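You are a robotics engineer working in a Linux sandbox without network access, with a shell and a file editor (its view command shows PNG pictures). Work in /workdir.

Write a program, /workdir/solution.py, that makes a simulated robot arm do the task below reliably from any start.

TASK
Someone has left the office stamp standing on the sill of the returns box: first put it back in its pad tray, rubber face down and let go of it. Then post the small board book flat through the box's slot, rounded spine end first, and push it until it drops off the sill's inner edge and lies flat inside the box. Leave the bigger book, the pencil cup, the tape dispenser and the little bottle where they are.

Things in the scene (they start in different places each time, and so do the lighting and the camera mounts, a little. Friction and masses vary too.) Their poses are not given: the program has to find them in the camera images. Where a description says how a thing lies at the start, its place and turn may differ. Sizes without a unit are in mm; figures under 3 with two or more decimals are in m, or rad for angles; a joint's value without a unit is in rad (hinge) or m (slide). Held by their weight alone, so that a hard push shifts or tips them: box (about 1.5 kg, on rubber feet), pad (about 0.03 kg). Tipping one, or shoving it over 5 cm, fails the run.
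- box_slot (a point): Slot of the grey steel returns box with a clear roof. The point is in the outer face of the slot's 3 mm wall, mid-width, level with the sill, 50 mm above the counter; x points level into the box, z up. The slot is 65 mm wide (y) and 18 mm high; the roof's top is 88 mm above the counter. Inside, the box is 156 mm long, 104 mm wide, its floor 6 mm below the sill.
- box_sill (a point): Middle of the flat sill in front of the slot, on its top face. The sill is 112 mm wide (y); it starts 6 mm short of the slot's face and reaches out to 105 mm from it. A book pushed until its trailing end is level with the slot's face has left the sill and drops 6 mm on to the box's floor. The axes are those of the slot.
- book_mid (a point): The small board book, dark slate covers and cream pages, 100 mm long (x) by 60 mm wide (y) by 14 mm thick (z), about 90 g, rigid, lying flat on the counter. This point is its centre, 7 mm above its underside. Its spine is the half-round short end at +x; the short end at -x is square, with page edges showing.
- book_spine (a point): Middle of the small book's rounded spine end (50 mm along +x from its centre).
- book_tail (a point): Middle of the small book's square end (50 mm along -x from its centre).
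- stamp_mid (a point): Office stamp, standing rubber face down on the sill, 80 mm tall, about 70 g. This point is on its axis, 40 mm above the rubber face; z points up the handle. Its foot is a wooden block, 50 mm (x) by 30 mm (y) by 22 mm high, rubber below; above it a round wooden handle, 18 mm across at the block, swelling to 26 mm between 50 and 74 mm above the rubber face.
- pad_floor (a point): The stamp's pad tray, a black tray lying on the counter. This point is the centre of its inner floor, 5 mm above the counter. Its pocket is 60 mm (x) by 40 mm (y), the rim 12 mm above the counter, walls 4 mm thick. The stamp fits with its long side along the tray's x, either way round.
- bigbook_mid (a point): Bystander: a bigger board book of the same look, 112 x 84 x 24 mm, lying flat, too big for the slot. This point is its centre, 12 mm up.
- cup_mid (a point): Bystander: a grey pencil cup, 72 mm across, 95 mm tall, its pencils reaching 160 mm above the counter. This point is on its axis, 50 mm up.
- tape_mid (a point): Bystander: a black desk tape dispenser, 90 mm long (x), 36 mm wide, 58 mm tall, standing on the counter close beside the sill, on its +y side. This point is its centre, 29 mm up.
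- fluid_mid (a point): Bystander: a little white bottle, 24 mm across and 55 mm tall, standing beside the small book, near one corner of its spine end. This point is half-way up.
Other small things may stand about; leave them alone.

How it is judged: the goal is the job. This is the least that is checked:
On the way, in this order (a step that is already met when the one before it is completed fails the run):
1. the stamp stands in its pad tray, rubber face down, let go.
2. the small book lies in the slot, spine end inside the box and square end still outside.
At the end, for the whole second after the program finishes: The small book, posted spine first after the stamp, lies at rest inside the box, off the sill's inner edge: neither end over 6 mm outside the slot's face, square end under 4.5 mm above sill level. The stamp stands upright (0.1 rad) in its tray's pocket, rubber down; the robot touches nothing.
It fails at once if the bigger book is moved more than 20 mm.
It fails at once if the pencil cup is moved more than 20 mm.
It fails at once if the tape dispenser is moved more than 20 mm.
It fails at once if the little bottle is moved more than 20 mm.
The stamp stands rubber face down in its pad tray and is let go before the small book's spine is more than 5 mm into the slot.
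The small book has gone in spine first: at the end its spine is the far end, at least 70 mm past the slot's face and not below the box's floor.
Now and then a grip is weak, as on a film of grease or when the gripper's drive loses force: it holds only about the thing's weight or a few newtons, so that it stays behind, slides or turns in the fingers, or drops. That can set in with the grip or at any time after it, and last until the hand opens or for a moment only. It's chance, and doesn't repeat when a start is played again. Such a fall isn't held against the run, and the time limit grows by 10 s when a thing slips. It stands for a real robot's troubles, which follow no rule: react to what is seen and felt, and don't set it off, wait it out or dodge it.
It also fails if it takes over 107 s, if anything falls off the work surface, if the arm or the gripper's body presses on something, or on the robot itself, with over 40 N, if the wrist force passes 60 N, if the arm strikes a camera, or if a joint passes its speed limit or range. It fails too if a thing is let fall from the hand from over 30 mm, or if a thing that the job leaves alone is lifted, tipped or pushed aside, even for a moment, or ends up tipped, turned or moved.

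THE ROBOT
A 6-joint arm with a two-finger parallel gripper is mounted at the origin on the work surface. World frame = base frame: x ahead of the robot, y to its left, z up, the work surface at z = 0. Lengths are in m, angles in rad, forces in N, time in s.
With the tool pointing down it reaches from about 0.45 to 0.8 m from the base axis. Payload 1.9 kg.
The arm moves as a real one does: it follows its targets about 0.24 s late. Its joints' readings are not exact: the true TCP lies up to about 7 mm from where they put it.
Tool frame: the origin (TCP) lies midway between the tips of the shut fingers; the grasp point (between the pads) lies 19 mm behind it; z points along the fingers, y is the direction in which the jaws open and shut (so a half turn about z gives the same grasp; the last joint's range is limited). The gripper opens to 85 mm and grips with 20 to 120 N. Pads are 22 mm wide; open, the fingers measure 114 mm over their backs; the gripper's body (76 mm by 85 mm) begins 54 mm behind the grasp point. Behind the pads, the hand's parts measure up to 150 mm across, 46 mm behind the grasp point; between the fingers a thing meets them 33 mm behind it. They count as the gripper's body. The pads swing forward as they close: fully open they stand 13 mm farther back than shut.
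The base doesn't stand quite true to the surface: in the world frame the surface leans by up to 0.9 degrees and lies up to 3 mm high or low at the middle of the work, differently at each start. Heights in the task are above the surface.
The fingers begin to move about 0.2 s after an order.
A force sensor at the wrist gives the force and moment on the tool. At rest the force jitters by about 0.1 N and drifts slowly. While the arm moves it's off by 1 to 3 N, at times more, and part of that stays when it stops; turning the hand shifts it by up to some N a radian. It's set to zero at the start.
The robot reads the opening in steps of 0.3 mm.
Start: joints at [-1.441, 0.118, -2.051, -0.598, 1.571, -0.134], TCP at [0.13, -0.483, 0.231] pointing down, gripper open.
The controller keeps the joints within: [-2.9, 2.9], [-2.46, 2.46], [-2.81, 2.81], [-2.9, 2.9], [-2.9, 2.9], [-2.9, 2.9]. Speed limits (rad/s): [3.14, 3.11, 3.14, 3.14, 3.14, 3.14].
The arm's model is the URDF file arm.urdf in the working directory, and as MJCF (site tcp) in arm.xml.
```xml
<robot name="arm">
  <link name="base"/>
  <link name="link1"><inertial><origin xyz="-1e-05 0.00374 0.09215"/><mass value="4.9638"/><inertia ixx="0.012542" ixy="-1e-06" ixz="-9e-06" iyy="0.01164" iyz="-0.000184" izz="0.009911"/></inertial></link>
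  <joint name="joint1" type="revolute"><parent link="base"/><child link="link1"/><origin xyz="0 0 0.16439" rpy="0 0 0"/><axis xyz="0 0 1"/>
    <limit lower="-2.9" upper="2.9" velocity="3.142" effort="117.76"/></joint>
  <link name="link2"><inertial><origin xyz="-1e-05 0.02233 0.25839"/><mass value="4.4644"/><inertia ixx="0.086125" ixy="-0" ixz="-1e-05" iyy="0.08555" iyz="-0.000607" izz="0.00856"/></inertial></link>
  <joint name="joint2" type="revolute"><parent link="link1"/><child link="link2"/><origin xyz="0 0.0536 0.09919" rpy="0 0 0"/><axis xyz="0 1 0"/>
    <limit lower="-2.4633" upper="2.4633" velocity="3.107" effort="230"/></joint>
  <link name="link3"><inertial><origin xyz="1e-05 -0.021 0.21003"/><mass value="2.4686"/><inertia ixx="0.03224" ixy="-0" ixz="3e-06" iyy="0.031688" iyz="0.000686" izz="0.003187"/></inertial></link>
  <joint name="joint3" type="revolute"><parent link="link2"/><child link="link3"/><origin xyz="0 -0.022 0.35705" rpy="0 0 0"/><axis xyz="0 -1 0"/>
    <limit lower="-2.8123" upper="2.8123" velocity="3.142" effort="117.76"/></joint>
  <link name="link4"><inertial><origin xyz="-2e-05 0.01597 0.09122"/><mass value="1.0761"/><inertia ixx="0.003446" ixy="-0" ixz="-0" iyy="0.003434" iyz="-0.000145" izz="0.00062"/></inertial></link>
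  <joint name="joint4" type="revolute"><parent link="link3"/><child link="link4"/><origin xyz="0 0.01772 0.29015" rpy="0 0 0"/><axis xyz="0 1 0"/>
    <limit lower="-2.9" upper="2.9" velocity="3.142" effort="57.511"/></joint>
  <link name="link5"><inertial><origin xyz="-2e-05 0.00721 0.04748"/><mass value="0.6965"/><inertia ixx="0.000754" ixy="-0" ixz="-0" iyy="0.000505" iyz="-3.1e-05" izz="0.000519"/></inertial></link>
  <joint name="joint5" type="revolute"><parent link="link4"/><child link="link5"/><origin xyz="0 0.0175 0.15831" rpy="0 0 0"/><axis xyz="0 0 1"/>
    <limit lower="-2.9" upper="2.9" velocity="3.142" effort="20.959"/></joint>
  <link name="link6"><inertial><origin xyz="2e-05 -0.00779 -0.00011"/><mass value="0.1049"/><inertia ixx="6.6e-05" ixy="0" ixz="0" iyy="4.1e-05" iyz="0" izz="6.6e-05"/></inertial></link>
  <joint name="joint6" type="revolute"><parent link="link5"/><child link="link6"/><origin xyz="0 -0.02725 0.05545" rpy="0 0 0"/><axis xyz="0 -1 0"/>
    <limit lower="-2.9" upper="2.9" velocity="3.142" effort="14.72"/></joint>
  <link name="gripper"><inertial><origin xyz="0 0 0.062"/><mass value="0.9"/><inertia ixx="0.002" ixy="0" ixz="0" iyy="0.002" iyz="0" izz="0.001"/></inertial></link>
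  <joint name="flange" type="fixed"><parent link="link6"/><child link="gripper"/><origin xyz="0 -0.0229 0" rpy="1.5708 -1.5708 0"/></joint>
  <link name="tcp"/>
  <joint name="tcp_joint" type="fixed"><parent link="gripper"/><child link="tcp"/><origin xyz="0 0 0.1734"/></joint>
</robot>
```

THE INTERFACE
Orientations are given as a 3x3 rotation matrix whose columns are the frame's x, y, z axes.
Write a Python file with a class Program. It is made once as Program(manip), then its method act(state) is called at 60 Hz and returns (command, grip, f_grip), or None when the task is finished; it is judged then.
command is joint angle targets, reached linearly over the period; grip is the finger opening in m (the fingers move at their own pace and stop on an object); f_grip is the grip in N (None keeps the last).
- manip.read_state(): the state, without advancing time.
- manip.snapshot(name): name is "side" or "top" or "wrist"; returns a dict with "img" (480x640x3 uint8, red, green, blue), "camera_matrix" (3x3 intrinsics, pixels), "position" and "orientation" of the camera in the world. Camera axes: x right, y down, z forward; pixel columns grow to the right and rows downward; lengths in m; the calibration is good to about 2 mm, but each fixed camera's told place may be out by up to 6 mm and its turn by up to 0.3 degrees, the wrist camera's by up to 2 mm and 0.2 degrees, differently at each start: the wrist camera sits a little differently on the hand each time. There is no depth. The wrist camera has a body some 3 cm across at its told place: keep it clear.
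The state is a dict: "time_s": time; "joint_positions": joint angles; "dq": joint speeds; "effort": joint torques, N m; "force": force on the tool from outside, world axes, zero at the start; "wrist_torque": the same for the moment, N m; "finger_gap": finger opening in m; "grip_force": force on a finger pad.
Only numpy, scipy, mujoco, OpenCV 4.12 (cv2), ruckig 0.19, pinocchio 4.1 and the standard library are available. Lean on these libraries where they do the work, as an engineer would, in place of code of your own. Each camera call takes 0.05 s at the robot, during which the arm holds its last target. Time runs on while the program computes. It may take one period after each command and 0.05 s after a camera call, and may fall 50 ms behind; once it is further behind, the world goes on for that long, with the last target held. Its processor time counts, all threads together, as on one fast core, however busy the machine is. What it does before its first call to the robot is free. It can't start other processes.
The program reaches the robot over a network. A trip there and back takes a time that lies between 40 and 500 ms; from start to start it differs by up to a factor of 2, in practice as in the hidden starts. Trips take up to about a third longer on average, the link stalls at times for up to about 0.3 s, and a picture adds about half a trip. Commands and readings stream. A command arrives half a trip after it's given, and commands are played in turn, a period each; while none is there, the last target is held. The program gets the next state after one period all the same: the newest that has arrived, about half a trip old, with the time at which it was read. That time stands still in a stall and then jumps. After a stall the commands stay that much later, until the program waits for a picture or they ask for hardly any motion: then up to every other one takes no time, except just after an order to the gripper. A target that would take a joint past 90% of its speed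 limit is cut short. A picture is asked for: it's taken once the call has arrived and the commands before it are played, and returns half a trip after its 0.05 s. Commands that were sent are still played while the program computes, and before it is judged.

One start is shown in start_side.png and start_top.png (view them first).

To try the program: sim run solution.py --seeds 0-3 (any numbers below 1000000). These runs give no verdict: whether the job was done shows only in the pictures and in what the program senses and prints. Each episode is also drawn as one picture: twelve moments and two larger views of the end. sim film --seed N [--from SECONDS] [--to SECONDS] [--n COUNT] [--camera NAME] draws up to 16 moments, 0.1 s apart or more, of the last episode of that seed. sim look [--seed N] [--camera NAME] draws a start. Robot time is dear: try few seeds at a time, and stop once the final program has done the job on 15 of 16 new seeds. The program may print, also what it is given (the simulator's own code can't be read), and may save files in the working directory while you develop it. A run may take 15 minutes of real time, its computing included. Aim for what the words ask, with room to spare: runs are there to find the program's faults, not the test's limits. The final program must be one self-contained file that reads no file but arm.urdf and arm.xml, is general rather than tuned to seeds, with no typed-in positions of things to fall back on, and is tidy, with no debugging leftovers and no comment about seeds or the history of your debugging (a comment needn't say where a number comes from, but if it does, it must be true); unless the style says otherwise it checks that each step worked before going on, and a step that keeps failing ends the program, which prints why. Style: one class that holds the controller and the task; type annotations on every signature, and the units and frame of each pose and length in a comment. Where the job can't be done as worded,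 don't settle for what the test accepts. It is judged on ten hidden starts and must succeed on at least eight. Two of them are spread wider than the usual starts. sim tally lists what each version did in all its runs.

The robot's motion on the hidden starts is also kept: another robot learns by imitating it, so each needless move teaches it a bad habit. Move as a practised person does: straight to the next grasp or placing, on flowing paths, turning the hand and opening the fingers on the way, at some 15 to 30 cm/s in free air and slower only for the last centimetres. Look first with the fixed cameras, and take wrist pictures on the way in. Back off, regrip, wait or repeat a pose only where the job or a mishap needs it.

View /workdir/start_side.png

View /workdir/start_top.png

```bash
cd /workdir; ls -la; cat arm.xml; sim --help; sim run --help; sim look --help; sim film --help; nproc; python -V
```

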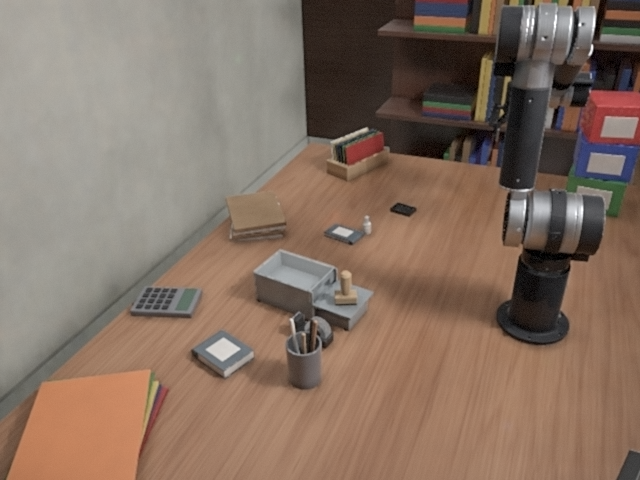

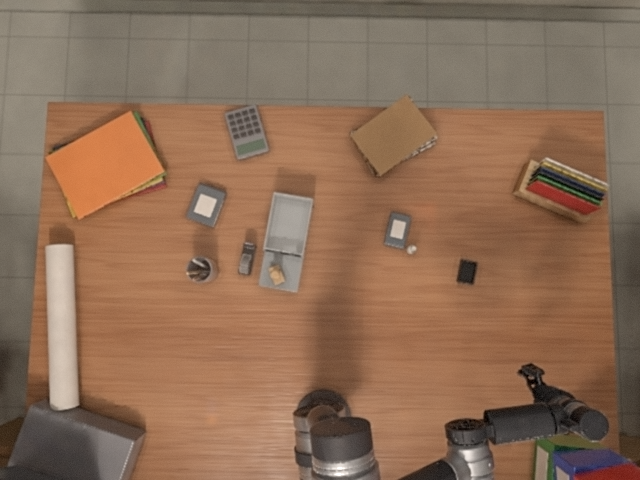

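```text
total 784
drwxr-xr-x  3 agent agent   4096 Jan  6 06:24 .
drwxr-xr-x 23 root  root    4096 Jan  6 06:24 ..
-rw-r--r--  1 agent agent   3038 Jan  1  1970 arm.urdf
-rw-r--r--  1 agent agent   2075 Jan  1  1970 arm.xml
drwxr-xr-x  2 agent agent   4096 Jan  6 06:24 pics
-rw-r--r--  1 agent agent 386000 Jan  1  1970 start_side.png
-rw-r--r--  1 agent agent 392528 Jan  1  1970 start_top.png
<mujoco model="arm">
  <compiler angle="radian" eulerseq="XYZ"/>
  <worldbody>
    <body name="link1" pos="0 0 0.16439" euler="0 0 0">
      <joint name="joint1" axis="0 0 1" range="-2.9 2.9" armature="2.7"/>
      <inertial pos="-1e-05 0.00374 0.09215" mass="4.9638" fullinertia="0.012542 0.01164 0.009911 -1e-06 -9e-06 -0.000184"/>
      <body name="link2" pos="0 0.0536 0.09919" euler="0 0 0">
        <joint name="joint2" axis="0 1 0" range="-2.4633 2.4633" armature="7.08"/>
        <inertial pos="-1e-05 0.02233 0.25839" mass="4.4644" fullinertia="0.086125 0.08555 0.00856 -0 -1e-05 -0.000607"/>
        <body name="link3" pos="0 -0.022 0.35705" euler="0 0 0">
          <joint name="joint3" axis="0 -1 0" range="-2.8123 2.8123" armature="2.45"/>
          <inertial pos="1e-05 -0.021 0.21003" mass="2.4686" fullinertia="0.03224 0.031688 0.003187 -0 3e-06 0.000686"/>
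          <body name="link4" pos="0 0.01772 0.29015" euler="0 0 0">
            <joint name="joint4" axis="0 1 0" range="-2.9 2.9" armature="0.511"/>
            <inertial pos="-2e-05 0.01597 0.09122" mass="1.0761" fullinertia="0.003446 0.003434 0.00062 -0 -0 -0.000145"/>
            <body name="link5" pos="0 0.0175 0.15831" euler="0 0 0">
              <joint name="joint5" axis="0 0 1" range="-2.9 2.9" armature="0.273"/>
              <inertial pos="-2e-05 0.00721 0.04748" mass="0.6965" fullinertia="0.000754 0.000505 0.000519 -0 -0 -3.1e-05"/>
              <body name="link6" pos="0 -0.02725 0.05545" euler="0 0 0">
                <joint name="joint6" axis="0 -1 0" range="-2.9 2.9" armature="0.228"/>
                <inertial pos="2e-05 -0.00779 -0.00011" mass="0.1049" fullinertia="6.6e-05 4.1e-05 6.6e-05 0 0 0"/>
                <body name="gripper" pos="0 -0.0229 0" euler="1.5708 -1.5708 0">
                  <inertial pos="0 0 0.062" mass="0.9" diaginertia="0.002 0.002 0.001"/>
                  <site name="tcp" pos="0 0 0.1734"/>
                </body>
              </body>
            </body>
          </body>
        </body>
      </body>
    </body>
  </worldbody>
</mujoco>usage: sim [-h] {run,look,film,tally} ...

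positional arguments:
  {run,look,film,tally}

options:
  -h, --help            show this help message and exit
usage: sim run [-h] [--seeds SEEDS] [--film] program

positional arguments:
  program

options:
  -h, --help     show this help message and exit
  --seeds SEEDS
  --film
usage: sim look [-h] [--seed SEED] [--camera CAMERA]

options:
  -h, --help       show this help message and exit
  --seed SEED
  --camera CAMERA
usage: sim film [-h] [--seed SEED] [--from START] [--to STOP] [--n N]
                [--camera CAMERA]

options:
  -h, --help       show this help message and exit
  --seed SEED
  --from START
  --to STOP
  --n N
  --camera CAMERA
4
Python 3.13.15
```

```bash
cd /workdir; mkdir -p data; cat > grab.py <<'E'
import numpy as np, pickle, time, os
class Program:
    def __init__(s, m):
        s.m=m
        d={}
        st=m.read_state(); print(st)
        for n in ("top","side","wrist"):
            d[n]=m.snapshot(n); print(n,{k:np.round(v,4).tolist() for k,v in d[n].items() if k!='img'}, m.read_state()['time_s'])
        d['st']=st
        k=len([f for f in os.listdir('data') if f.startswith('s')])
        pickle.dump(d,open(f'data/s{k}.pkl','wb'))
        print(k, os.getcwd())
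    def act(s, st): return None
E
time sim run grab.py --seeds 0-0; ls data pics; sim tally
```

```text
seed 0: ran (1.94 s)
  peaks (forces smoothed over 0.04 s; joint_speed as a share of its limit): {'wrist_N': 0.02, 'joint_speed': 0.0}
  printed:
    {'time_s': 0.0, 'joint_positions': array([-1.44100285,  0.11819864, -2.05137925, -0.59755837,  1.57080083,
           -0.13401362]), 'dq': array([ 0.00162869, -0.0009819 , -0.00327395, -0.00185689, -0.00285316,
           -0.00025559]), 'effort': array([-3.34240822e-02, -2.50354176e+01,  1.51644872e+01, -4.41506642e+00,
           -9.21857843e-03,  1.12727696e-02]), 'force': array([0., 0., 0.]), 'wrist_torque': array([-3.26394619e-05, -4.59247656e-04,  2.77803683e-04]), 'grip_force': 0.0, 'finger_gap': 0.085324}
    top {'camera_matrix': [[467.3014, 0.0, 324.6358], [0.0, 467.3014, 236.3283], [0.0, 0.0, 1.0]], 'position': [0.3636, -0.0093, 1.3691], 'orientation': [[-0.0073, -0.9943, 0.1062], [-1.0, 0.008, 0.0059], [-0.0068, -0.1062, -0.9943]]} 0.1667
    side {'camera_matrix': [[572.4591, 0.0, 323.0486], [0.0, 572.4591, 245.9853], [0.0, 0.0, 1.0]], 'position': [0.0285, 1.0909, 0.8506], 'orientation': [[-0.9141, -0.2304, 0.3338], [-0.4053, 0.4923, -0.7703], [0.0131, -0.8394, -0.5434]]} 0.3667
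    wrist {'camera_matrix': [[523.4987, 0.0, 333.7047], [0.0, 523.4987, 245.8725], [0.0, 0.0, 1.0]], 'position': [0.1682, -0.5548, 0.3722], 'orientation': [[-0.9655, -0.2478, -0.0803], [-0.2605, 0.9168, 0.3027], [-0.0014, 0.3132, -0.9497]]} 0.5917
    0 /workdir
1 run
data:
s0.pkl

pics:
version 1, grab.py: 1 runs, on seeds 0; peak wrist force 0 N, highest fall 0 mm, largest shift of a thing to be left alone 0 mm
The program as it stands hasn't run.

real	0m8.320s
user	0m0.043s
sys	0m0.021s
```

```bash
cd /workdir; sed -i 's/; print(st)//; s/d\[n\]=m.snapshot(n); print.*/d[n]=m.snapshot(n)/' grab.py; time sim run grab.py --seeds 1-15 | grep -v peaks; sim look --seed 1 --camera wrist; ls pics . data
```

```text
seed 1: ran (2.11 s)
  printed:
    4 /workdir
seed 2: ran (1.87 s)
  printed:
    1 /workdir
seed 3: ran (1.92 s)
  printed:
    2 /workdir
seed 4: ran (2.01 s)
  printed:
    3 /workdir
seed 5: ran (2.03 s)
  printed:
    5 /workdir
seed 6: ran (2.07 s)
  printed:
    8 /workdir
seed 7: ran (2.02 s)
  printed:
    6 /workdir
seed 8: ran (1.94 s)
  printed:
    7 /workdir
seed 9: ran (2.24 s)
  printed:
    9 /workdir
seed 10: ran (1.91 s)
  printed:
    11 /workdir
seed 11: ran (2.18 s)
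  printed:
    10 /workdir
seed 12: ran (2.23 s)
  printed:
    12 /workdir
seed 13: ran (2.24 s)
  printed:
    13 /workdir
seed 14: ran (1.89 s)
  printed:
    14 /workdir
seed 15: ran (2.1 s)
  printed:
    15 /workdir
15 run
picture: /workdir/pics/look_1.png
.:
arm.urdf
arm.xml
data
grab.py
pics
start_side.png
start_top.png

data:
s0.pkl
s1.pkl
s10.pkl
s11.pkl
s12.pkl
s13.pkl
s14.pkl
s15.pkl
s2.pkl
s3.pkl
s4.pkl
s5.pkl
s6.pkl
s7.pkl
s8.pkl
s9.pkl

pics:
look_1.png

real	0m30.387s
user	0m0.043s
sys	0m0.011s
```

```bash
cd /workdir; mkdir -p out; mv data d0; mkdir data; python - <<'E'
import pickle,numpy as np,cv2,shutil
m={0:0,1:4,2:1,3:2,4:3,5:5,6:8,7:6,8:7,9:9,10:11,11:10,12:12,13:13,14:14,15:15}
for s,k in m.items(): shutil.copy(f'd0/s{k}.pkl',f'data/s{s}.pkl')
D=[pickle.load(open(f'data/s{i}.pkl','rb')) for i in range(16)]
for n in('top','side'):
    for d in D: print(n,np.round(d[n]['position'],3),np.round(d[n]['camera_matrix'][0,0]),np.round(d[n]['orientation'][:,2],2))
    for j in range(2):
        im=np.vstack([np.hstack([D[j*8+r*3+c][n]['img'] if r*3+c<8 else D[j*8]['wrist']['img'] for c in range(3)]) for r in range(3)])
        cv2.imwrite(f'out/{n}{j}.png',im[...,::-1])
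E
rm -r d0
```

View /workdir/out/top0.png

View /workdir/out/top1.png

View /workdir/out/side0.png

```text
top [ 0.364 -0.009  1.369] 467.0 [ 0.11  0.01 -0.99]
top [0.363 0.014 1.389] 467.0 [ 0.1   0.   -0.99]
top [0.354 0.015 1.392] 467.0 [ 0.11 -0.01 -0.99]
top [0.35  0.007 1.389] 467.0 [ 0.1   0.01 -1.  ]
top [0.359 0.003 1.395] 467.0 [ 0.11  0.01 -0.99]
top [0.356 0.007 1.378] 467.0 [ 0.1  -0.   -0.99]
top [ 0.398 -0.005  1.385] 467.0 [ 0.08  0.   -1.  ]
top [ 0.333 -0.013  1.372] 467.0 [ 0.12  0.03 -0.99]
top [0.385 0.023 1.384] 467.0 [ 0.09 -0.02 -1.  ]
top [0.37  0.02  1.393] 467.0 [ 0.1  -0.01 -0.99]
top [ 0.397 -0.005  1.4  ] 467.0 [ 0.06  0.   -1.  ]
top [0.345 0.011 1.395] 467.0 [ 0.11  0.01 -0.99]
top [0.352 0.029 1.381] 467.0 [ 0.11 -0.02 -0.99]
top [0.392 0.004 1.395] 467.0 [ 0.08  0.01 -1.  ]
top [0.367 0.02  1.384] 467.0 [ 0.08 -0.01 -1.  ]
top [3.49e-01 1.00e-03 1.39e+00] 467.0 [ 0.1   0.02 -0.99]
side [0.028 1.091 0.851] 572.0 [ 0.33 -0.77 -0.54]
side [0.038 1.113 0.858] 572.0 [ 0.32 -0.77 -0.55]
side [0.022 1.107 0.885] 572.0 [ 0.34 -0.76 -0.55]
side [-0.005  1.118  0.835] 572.0 [ 0.34 -0.79 -0.51]
side [0.051 1.087 0.872] 572.0 [ 0.3  -0.78 -0.55]
side [0.011 1.098 0.872] 572.0 [ 0.34 -0.77 -0.54]
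side [0.038 1.096 0.862] 572.0 [ 0.32 -0.78 -0.53]
side [0.004 1.083 0.87 ] 572.0 [ 0.34 -0.75 -0.56]
side [0.047 1.101 0.878] 572.0 [ 0.32 -0.77 -0.55]
side [0.05  1.119 0.859] 572.0 [ 0.32 -0.77 -0.55]
side [0.054 1.112 0.89 ] 572.0 [ 0.31 -0.77 -0.55]
side [0.03  1.1   0.871] 572.0 [ 0.32 -0.76 -0.56]
side [0.003 1.123 0.86 ] 572.0 [ 0.36 -0.76 -0.54]
side [0.022 1.101 0.878] 572.0 [ 0.33 -0.77 -0.55]
side [0.014 1.1   0.847] 572.0 [ 0.34 -0.78 -0.52]
side [0.021 1.1   0.878] 572.0 [ 0.34 -0.76 -0.55]
```

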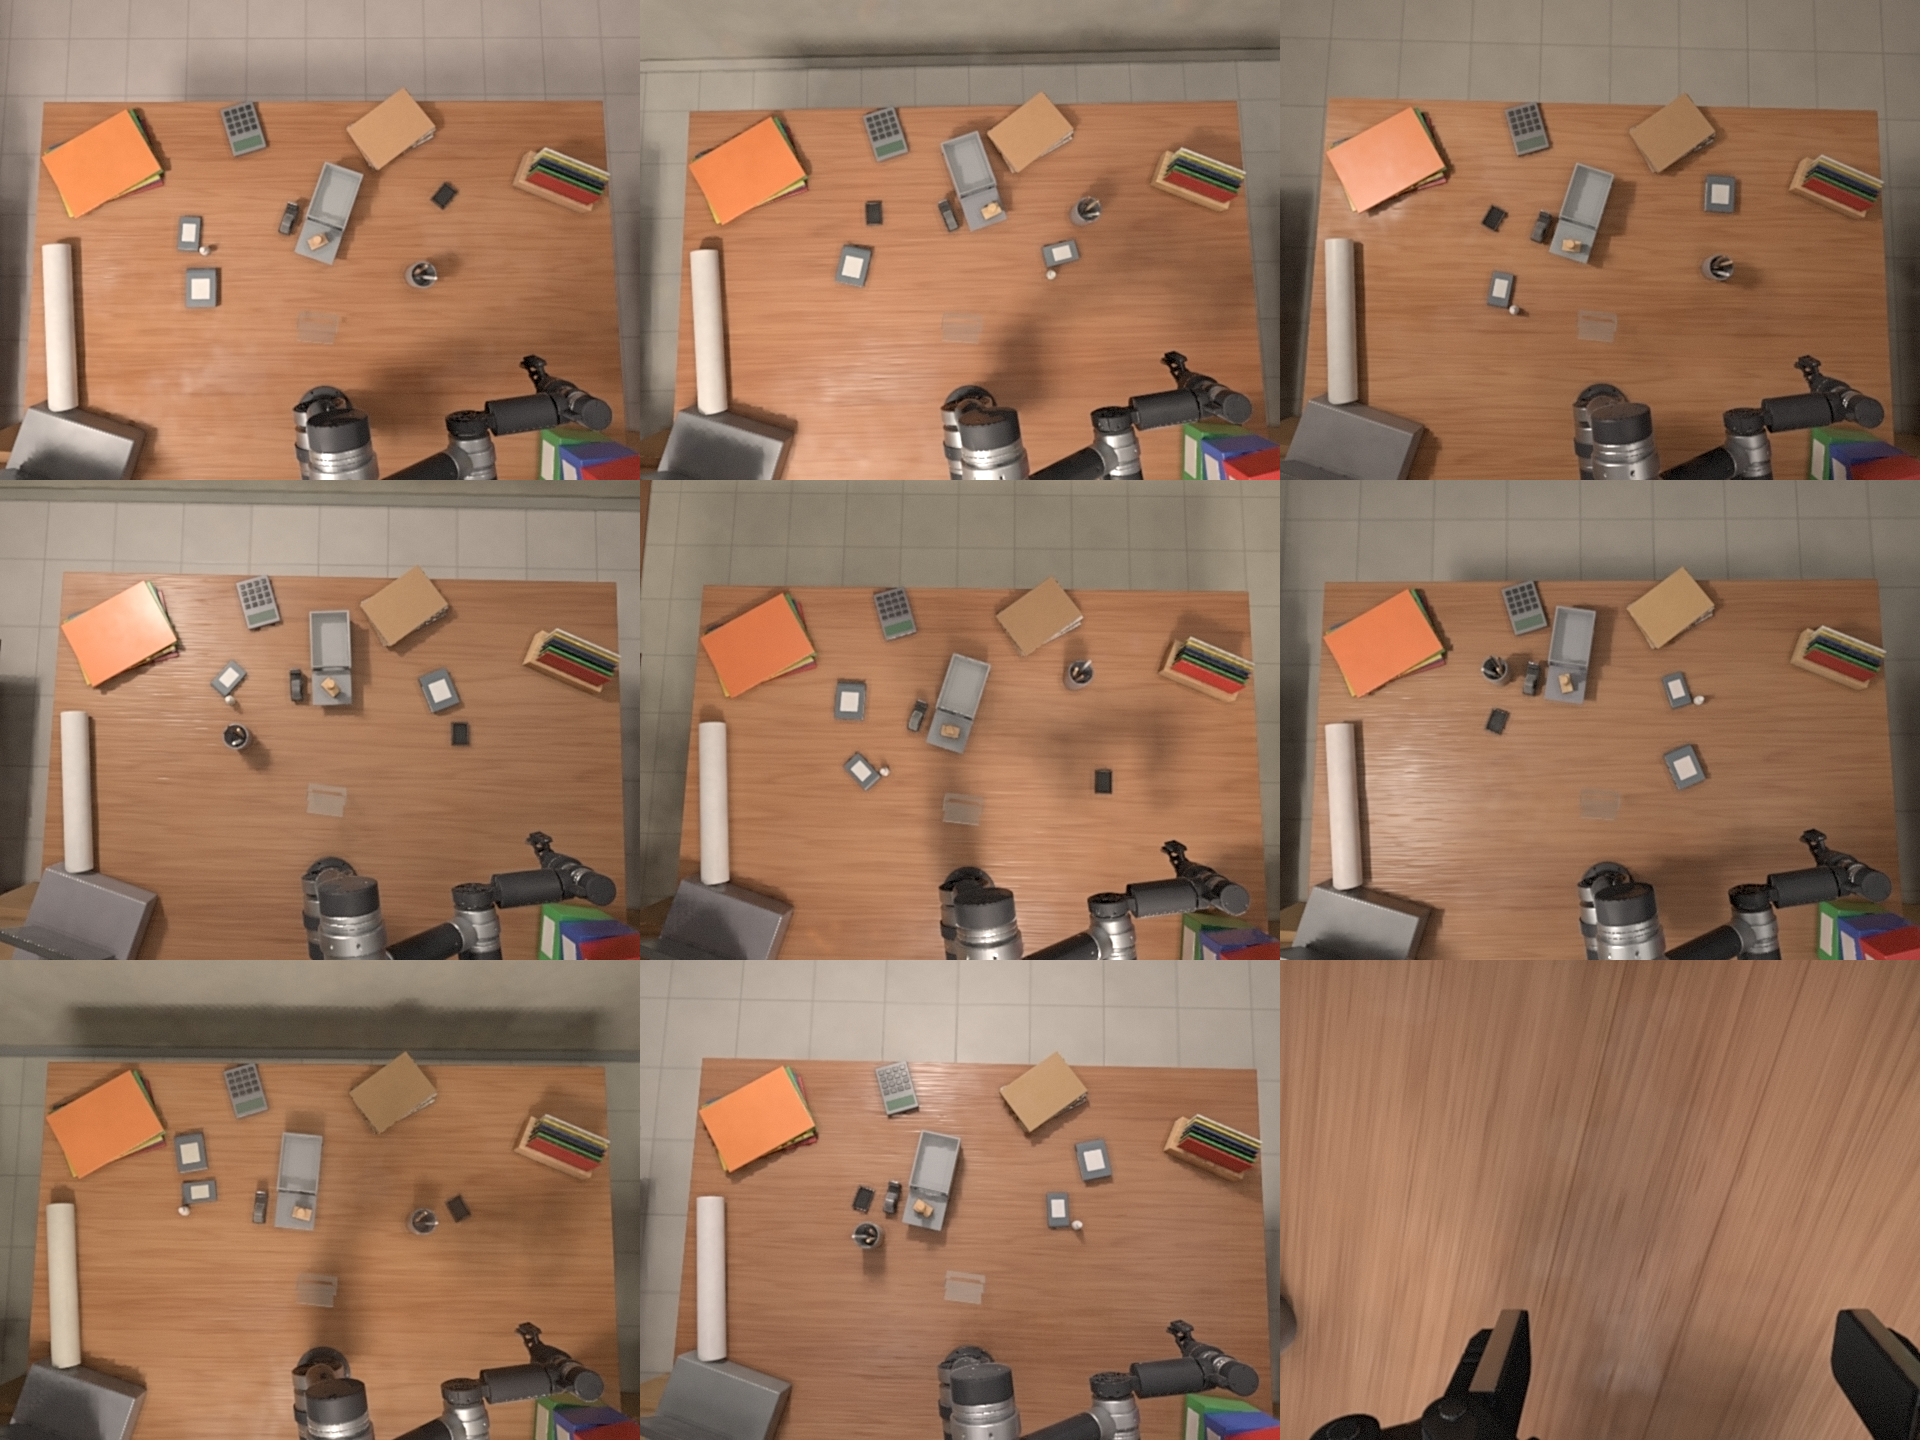

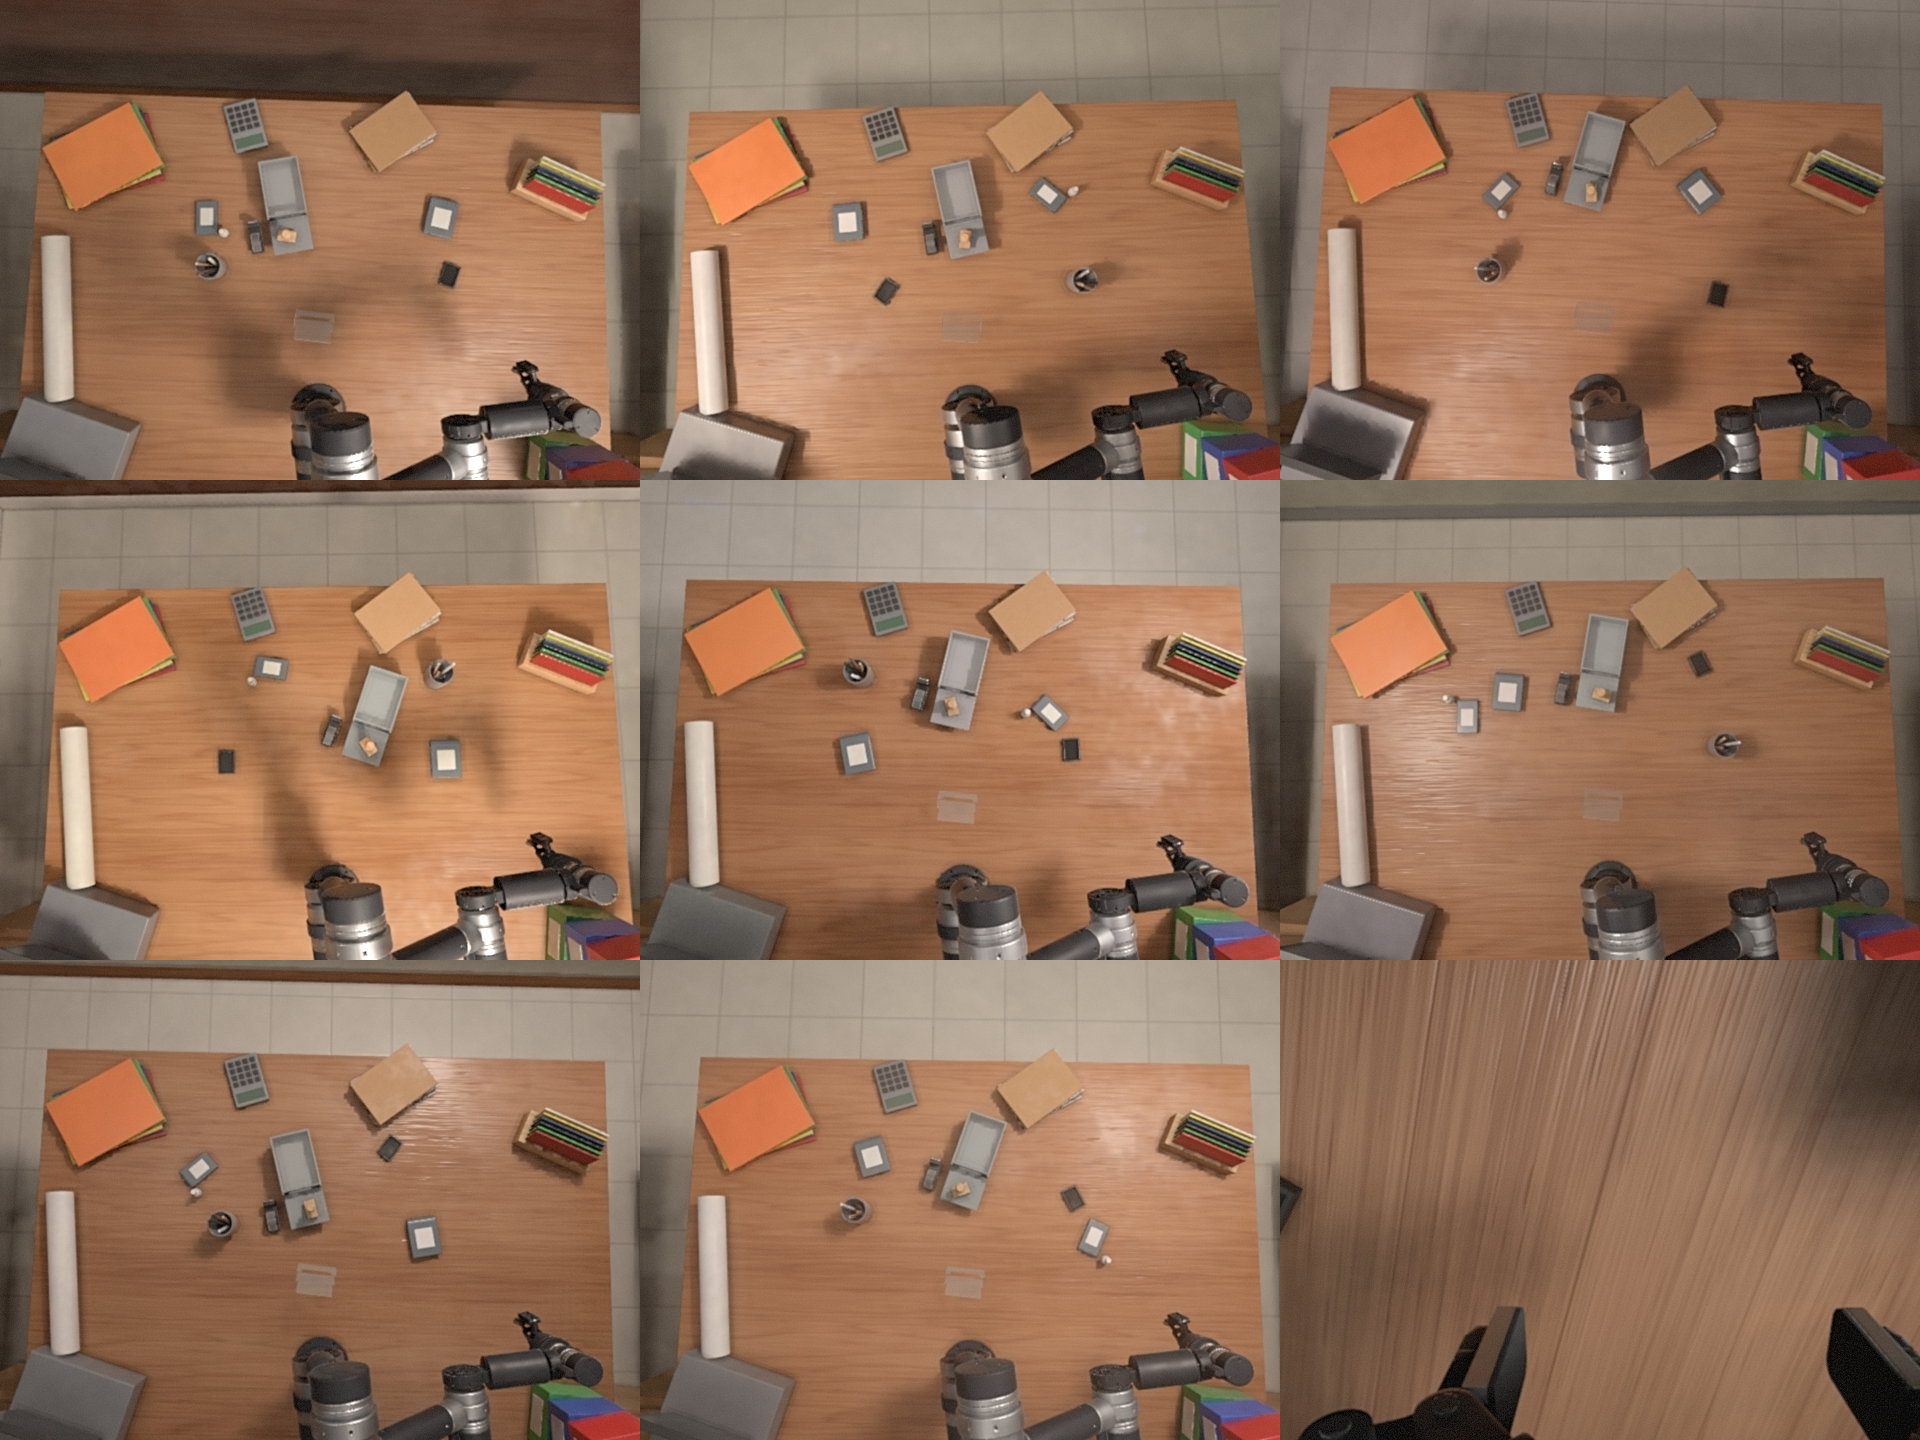

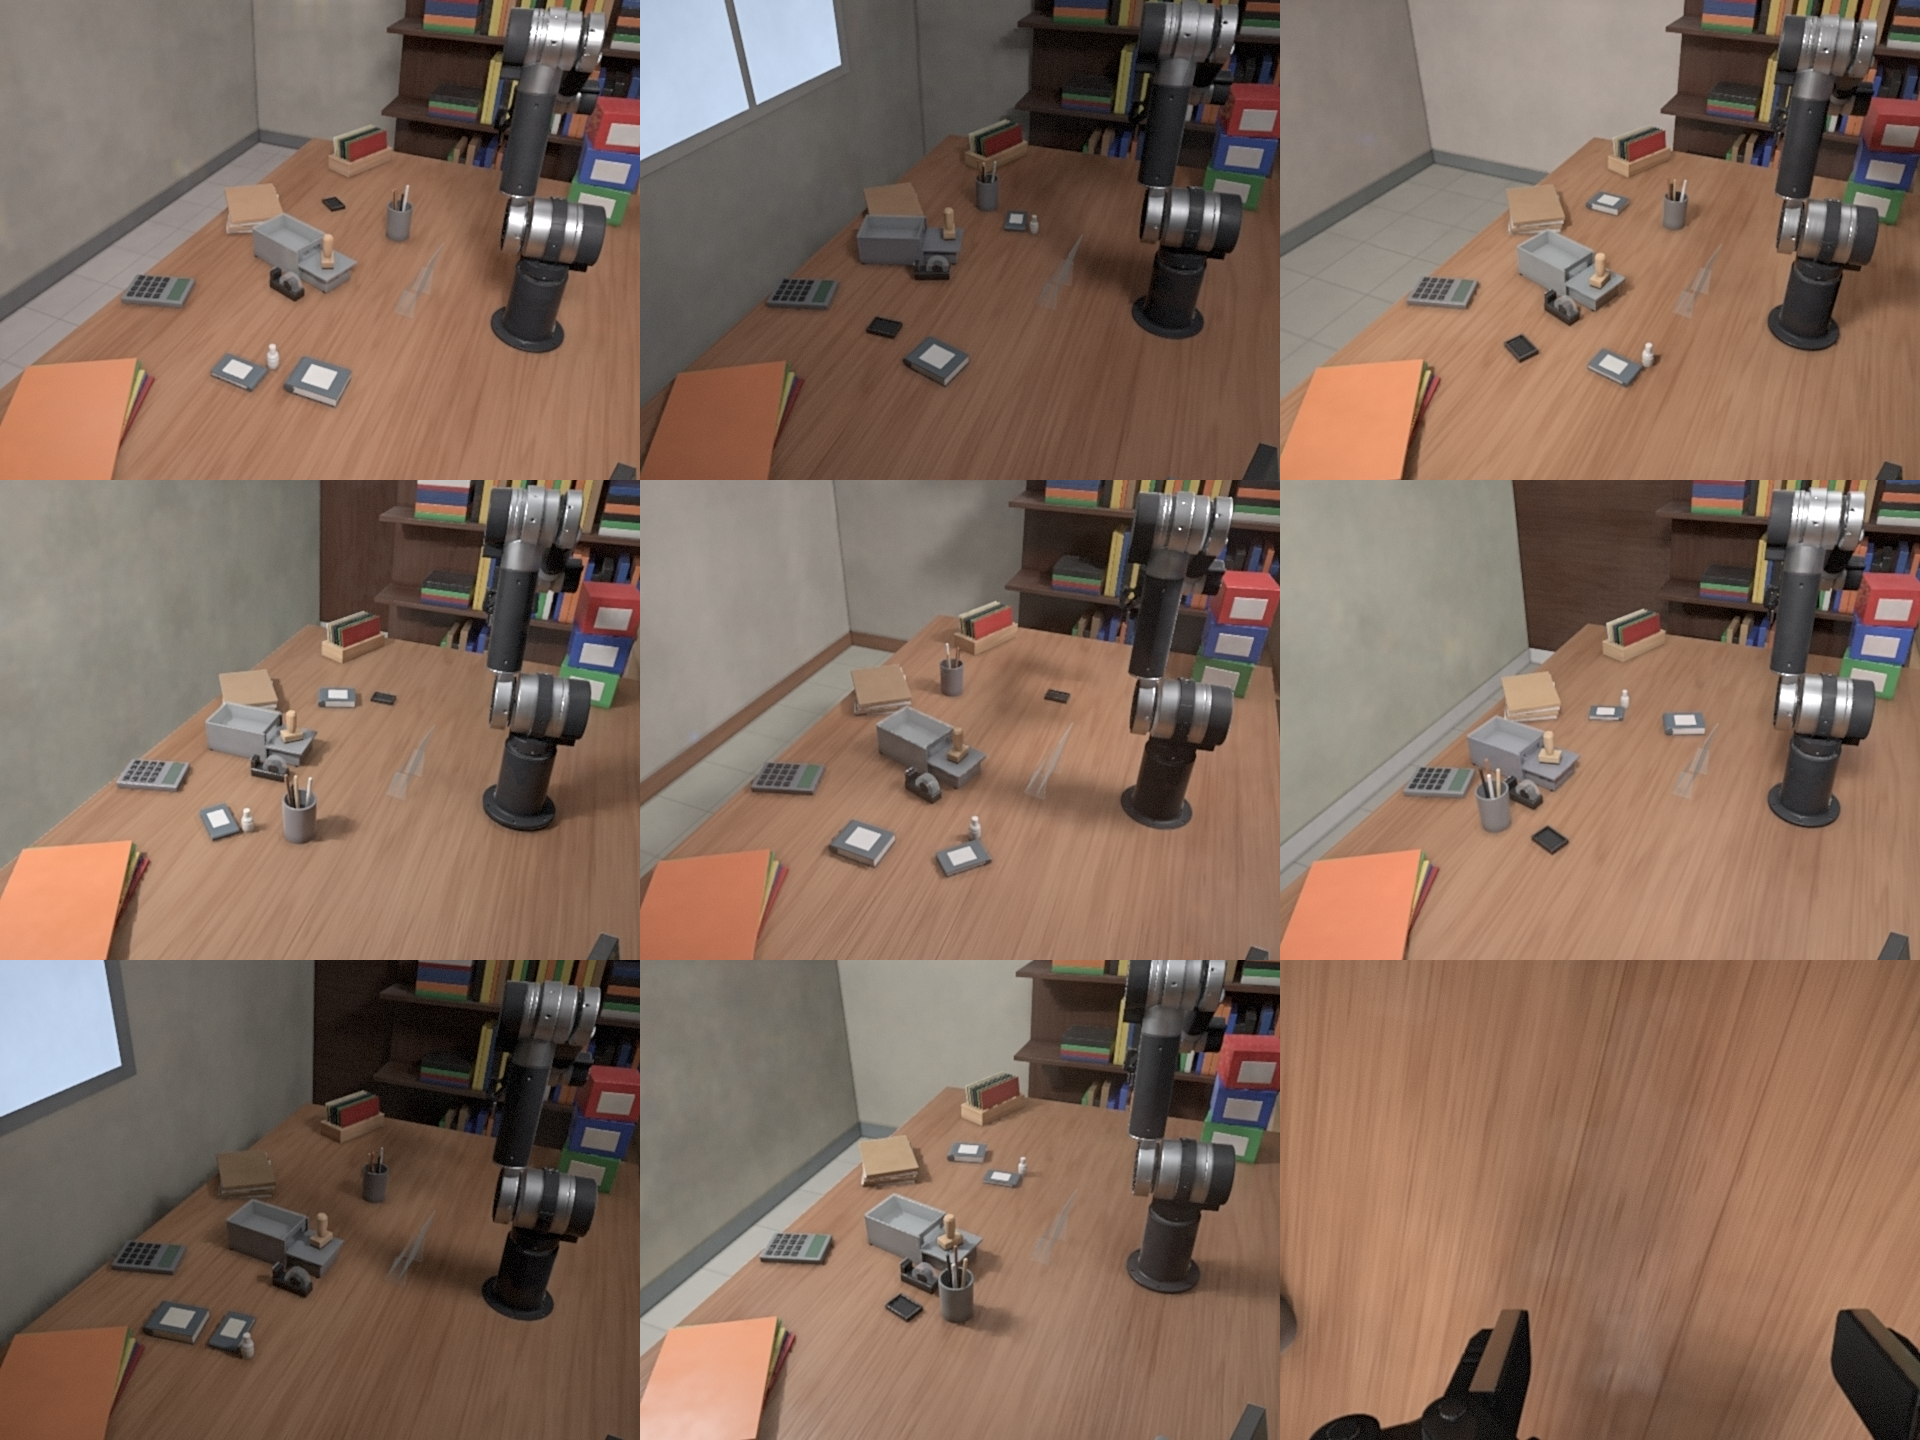

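```bash
cd /workdir; cat > common.py <<'E'
import pickle,numpy as np,cv2,mujoco
def load(i): return pickle.load(open(f'/workdir/data/s{i}.pkl','rb'))
M=mujoco.MjModel.from_xml_path('/workdir/arm.xml');Dd=mujoco.MjData(M)
def fk(q):
    Dd.qpos[:]=q;mujoco.mj_kinematics(M,Dd);return Dd.site_xpos[0].copy(),Dd.site_xmat[0].reshape(3,3).copy()
E
python - <<'E'
from common import *
np.set_printoptions(precision=4,suppress=True)
for i in range(6):
    d=load(i);p,R=fk(d['st']['joint_positions']);w=d['wrist']
    print(R.T@(w['position']-p),(R.T@w['orientation']).ravel(), w['camera_matrix'][[0,0,1],[0,2,2]])
print(p,R)
d=load(0)
a=cv2.resize(d['top']['img'][150:320,160:480],None,fx=5,fy=5,interpolation=cv2.INTER_CUBIC)
b=cv2.resize(d['side']['img'][180:410,150:470],None,fx=5,fy=5,interpolation=cv2.INTER_CUBIC)
cv2.imwrite('out/z.png',np.vstack([a,b])[...,::-1])
E
```

View /workdir/out/z.png

```text
[ 0.0796 -0.0177 -0.1415] [-0.0002 -0.9501 -0.312   1.      0.0001 -0.0012  0.0012 -0.312   0.9501] [523.4987 333.7047 245.8725]
[ 0.0796 -0.0177 -0.1415] [-0.0002 -0.9501 -0.312   1.      0.0002 -0.0012  0.0012 -0.312   0.9501] [523.4987 333.7047 245.8725]
[ 0.0796 -0.0177 -0.1415] [-0.0002 -0.9501 -0.312   1.      0.0002 -0.0012  0.0012 -0.312   0.9501] [523.4987 333.7047 245.8725]
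[ 0.0796 -0.0177 -0.1415] [-0.0002 -0.9501 -0.312   1.      0.0001 -0.0012  0.0012 -0.312   0.9501] [523.4987 333.7047 245.8725]
[ 0.0796 -0.0177 -0.1415] [-0.0002 -0.9501 -0.312   1.      0.0001 -0.0012  0.0012 -0.312   0.9501] [523.4987 333.7047 245.8725]
[ 0.0796 -0.0177 -0.1415] [-0.0002 -0.9501 -0.312   1.      0.0001 -0.0012  0.0012 -0.312   0.9501] [523.4987 333.7047 245.8725]
[ 0.1304 -0.4824  0.2308] [[ 0.2608 -0.9654 -0.0001]
 [-0.9654 -0.2608  0.0012]
 [-0.0012 -0.0002 -1.    ]]
```

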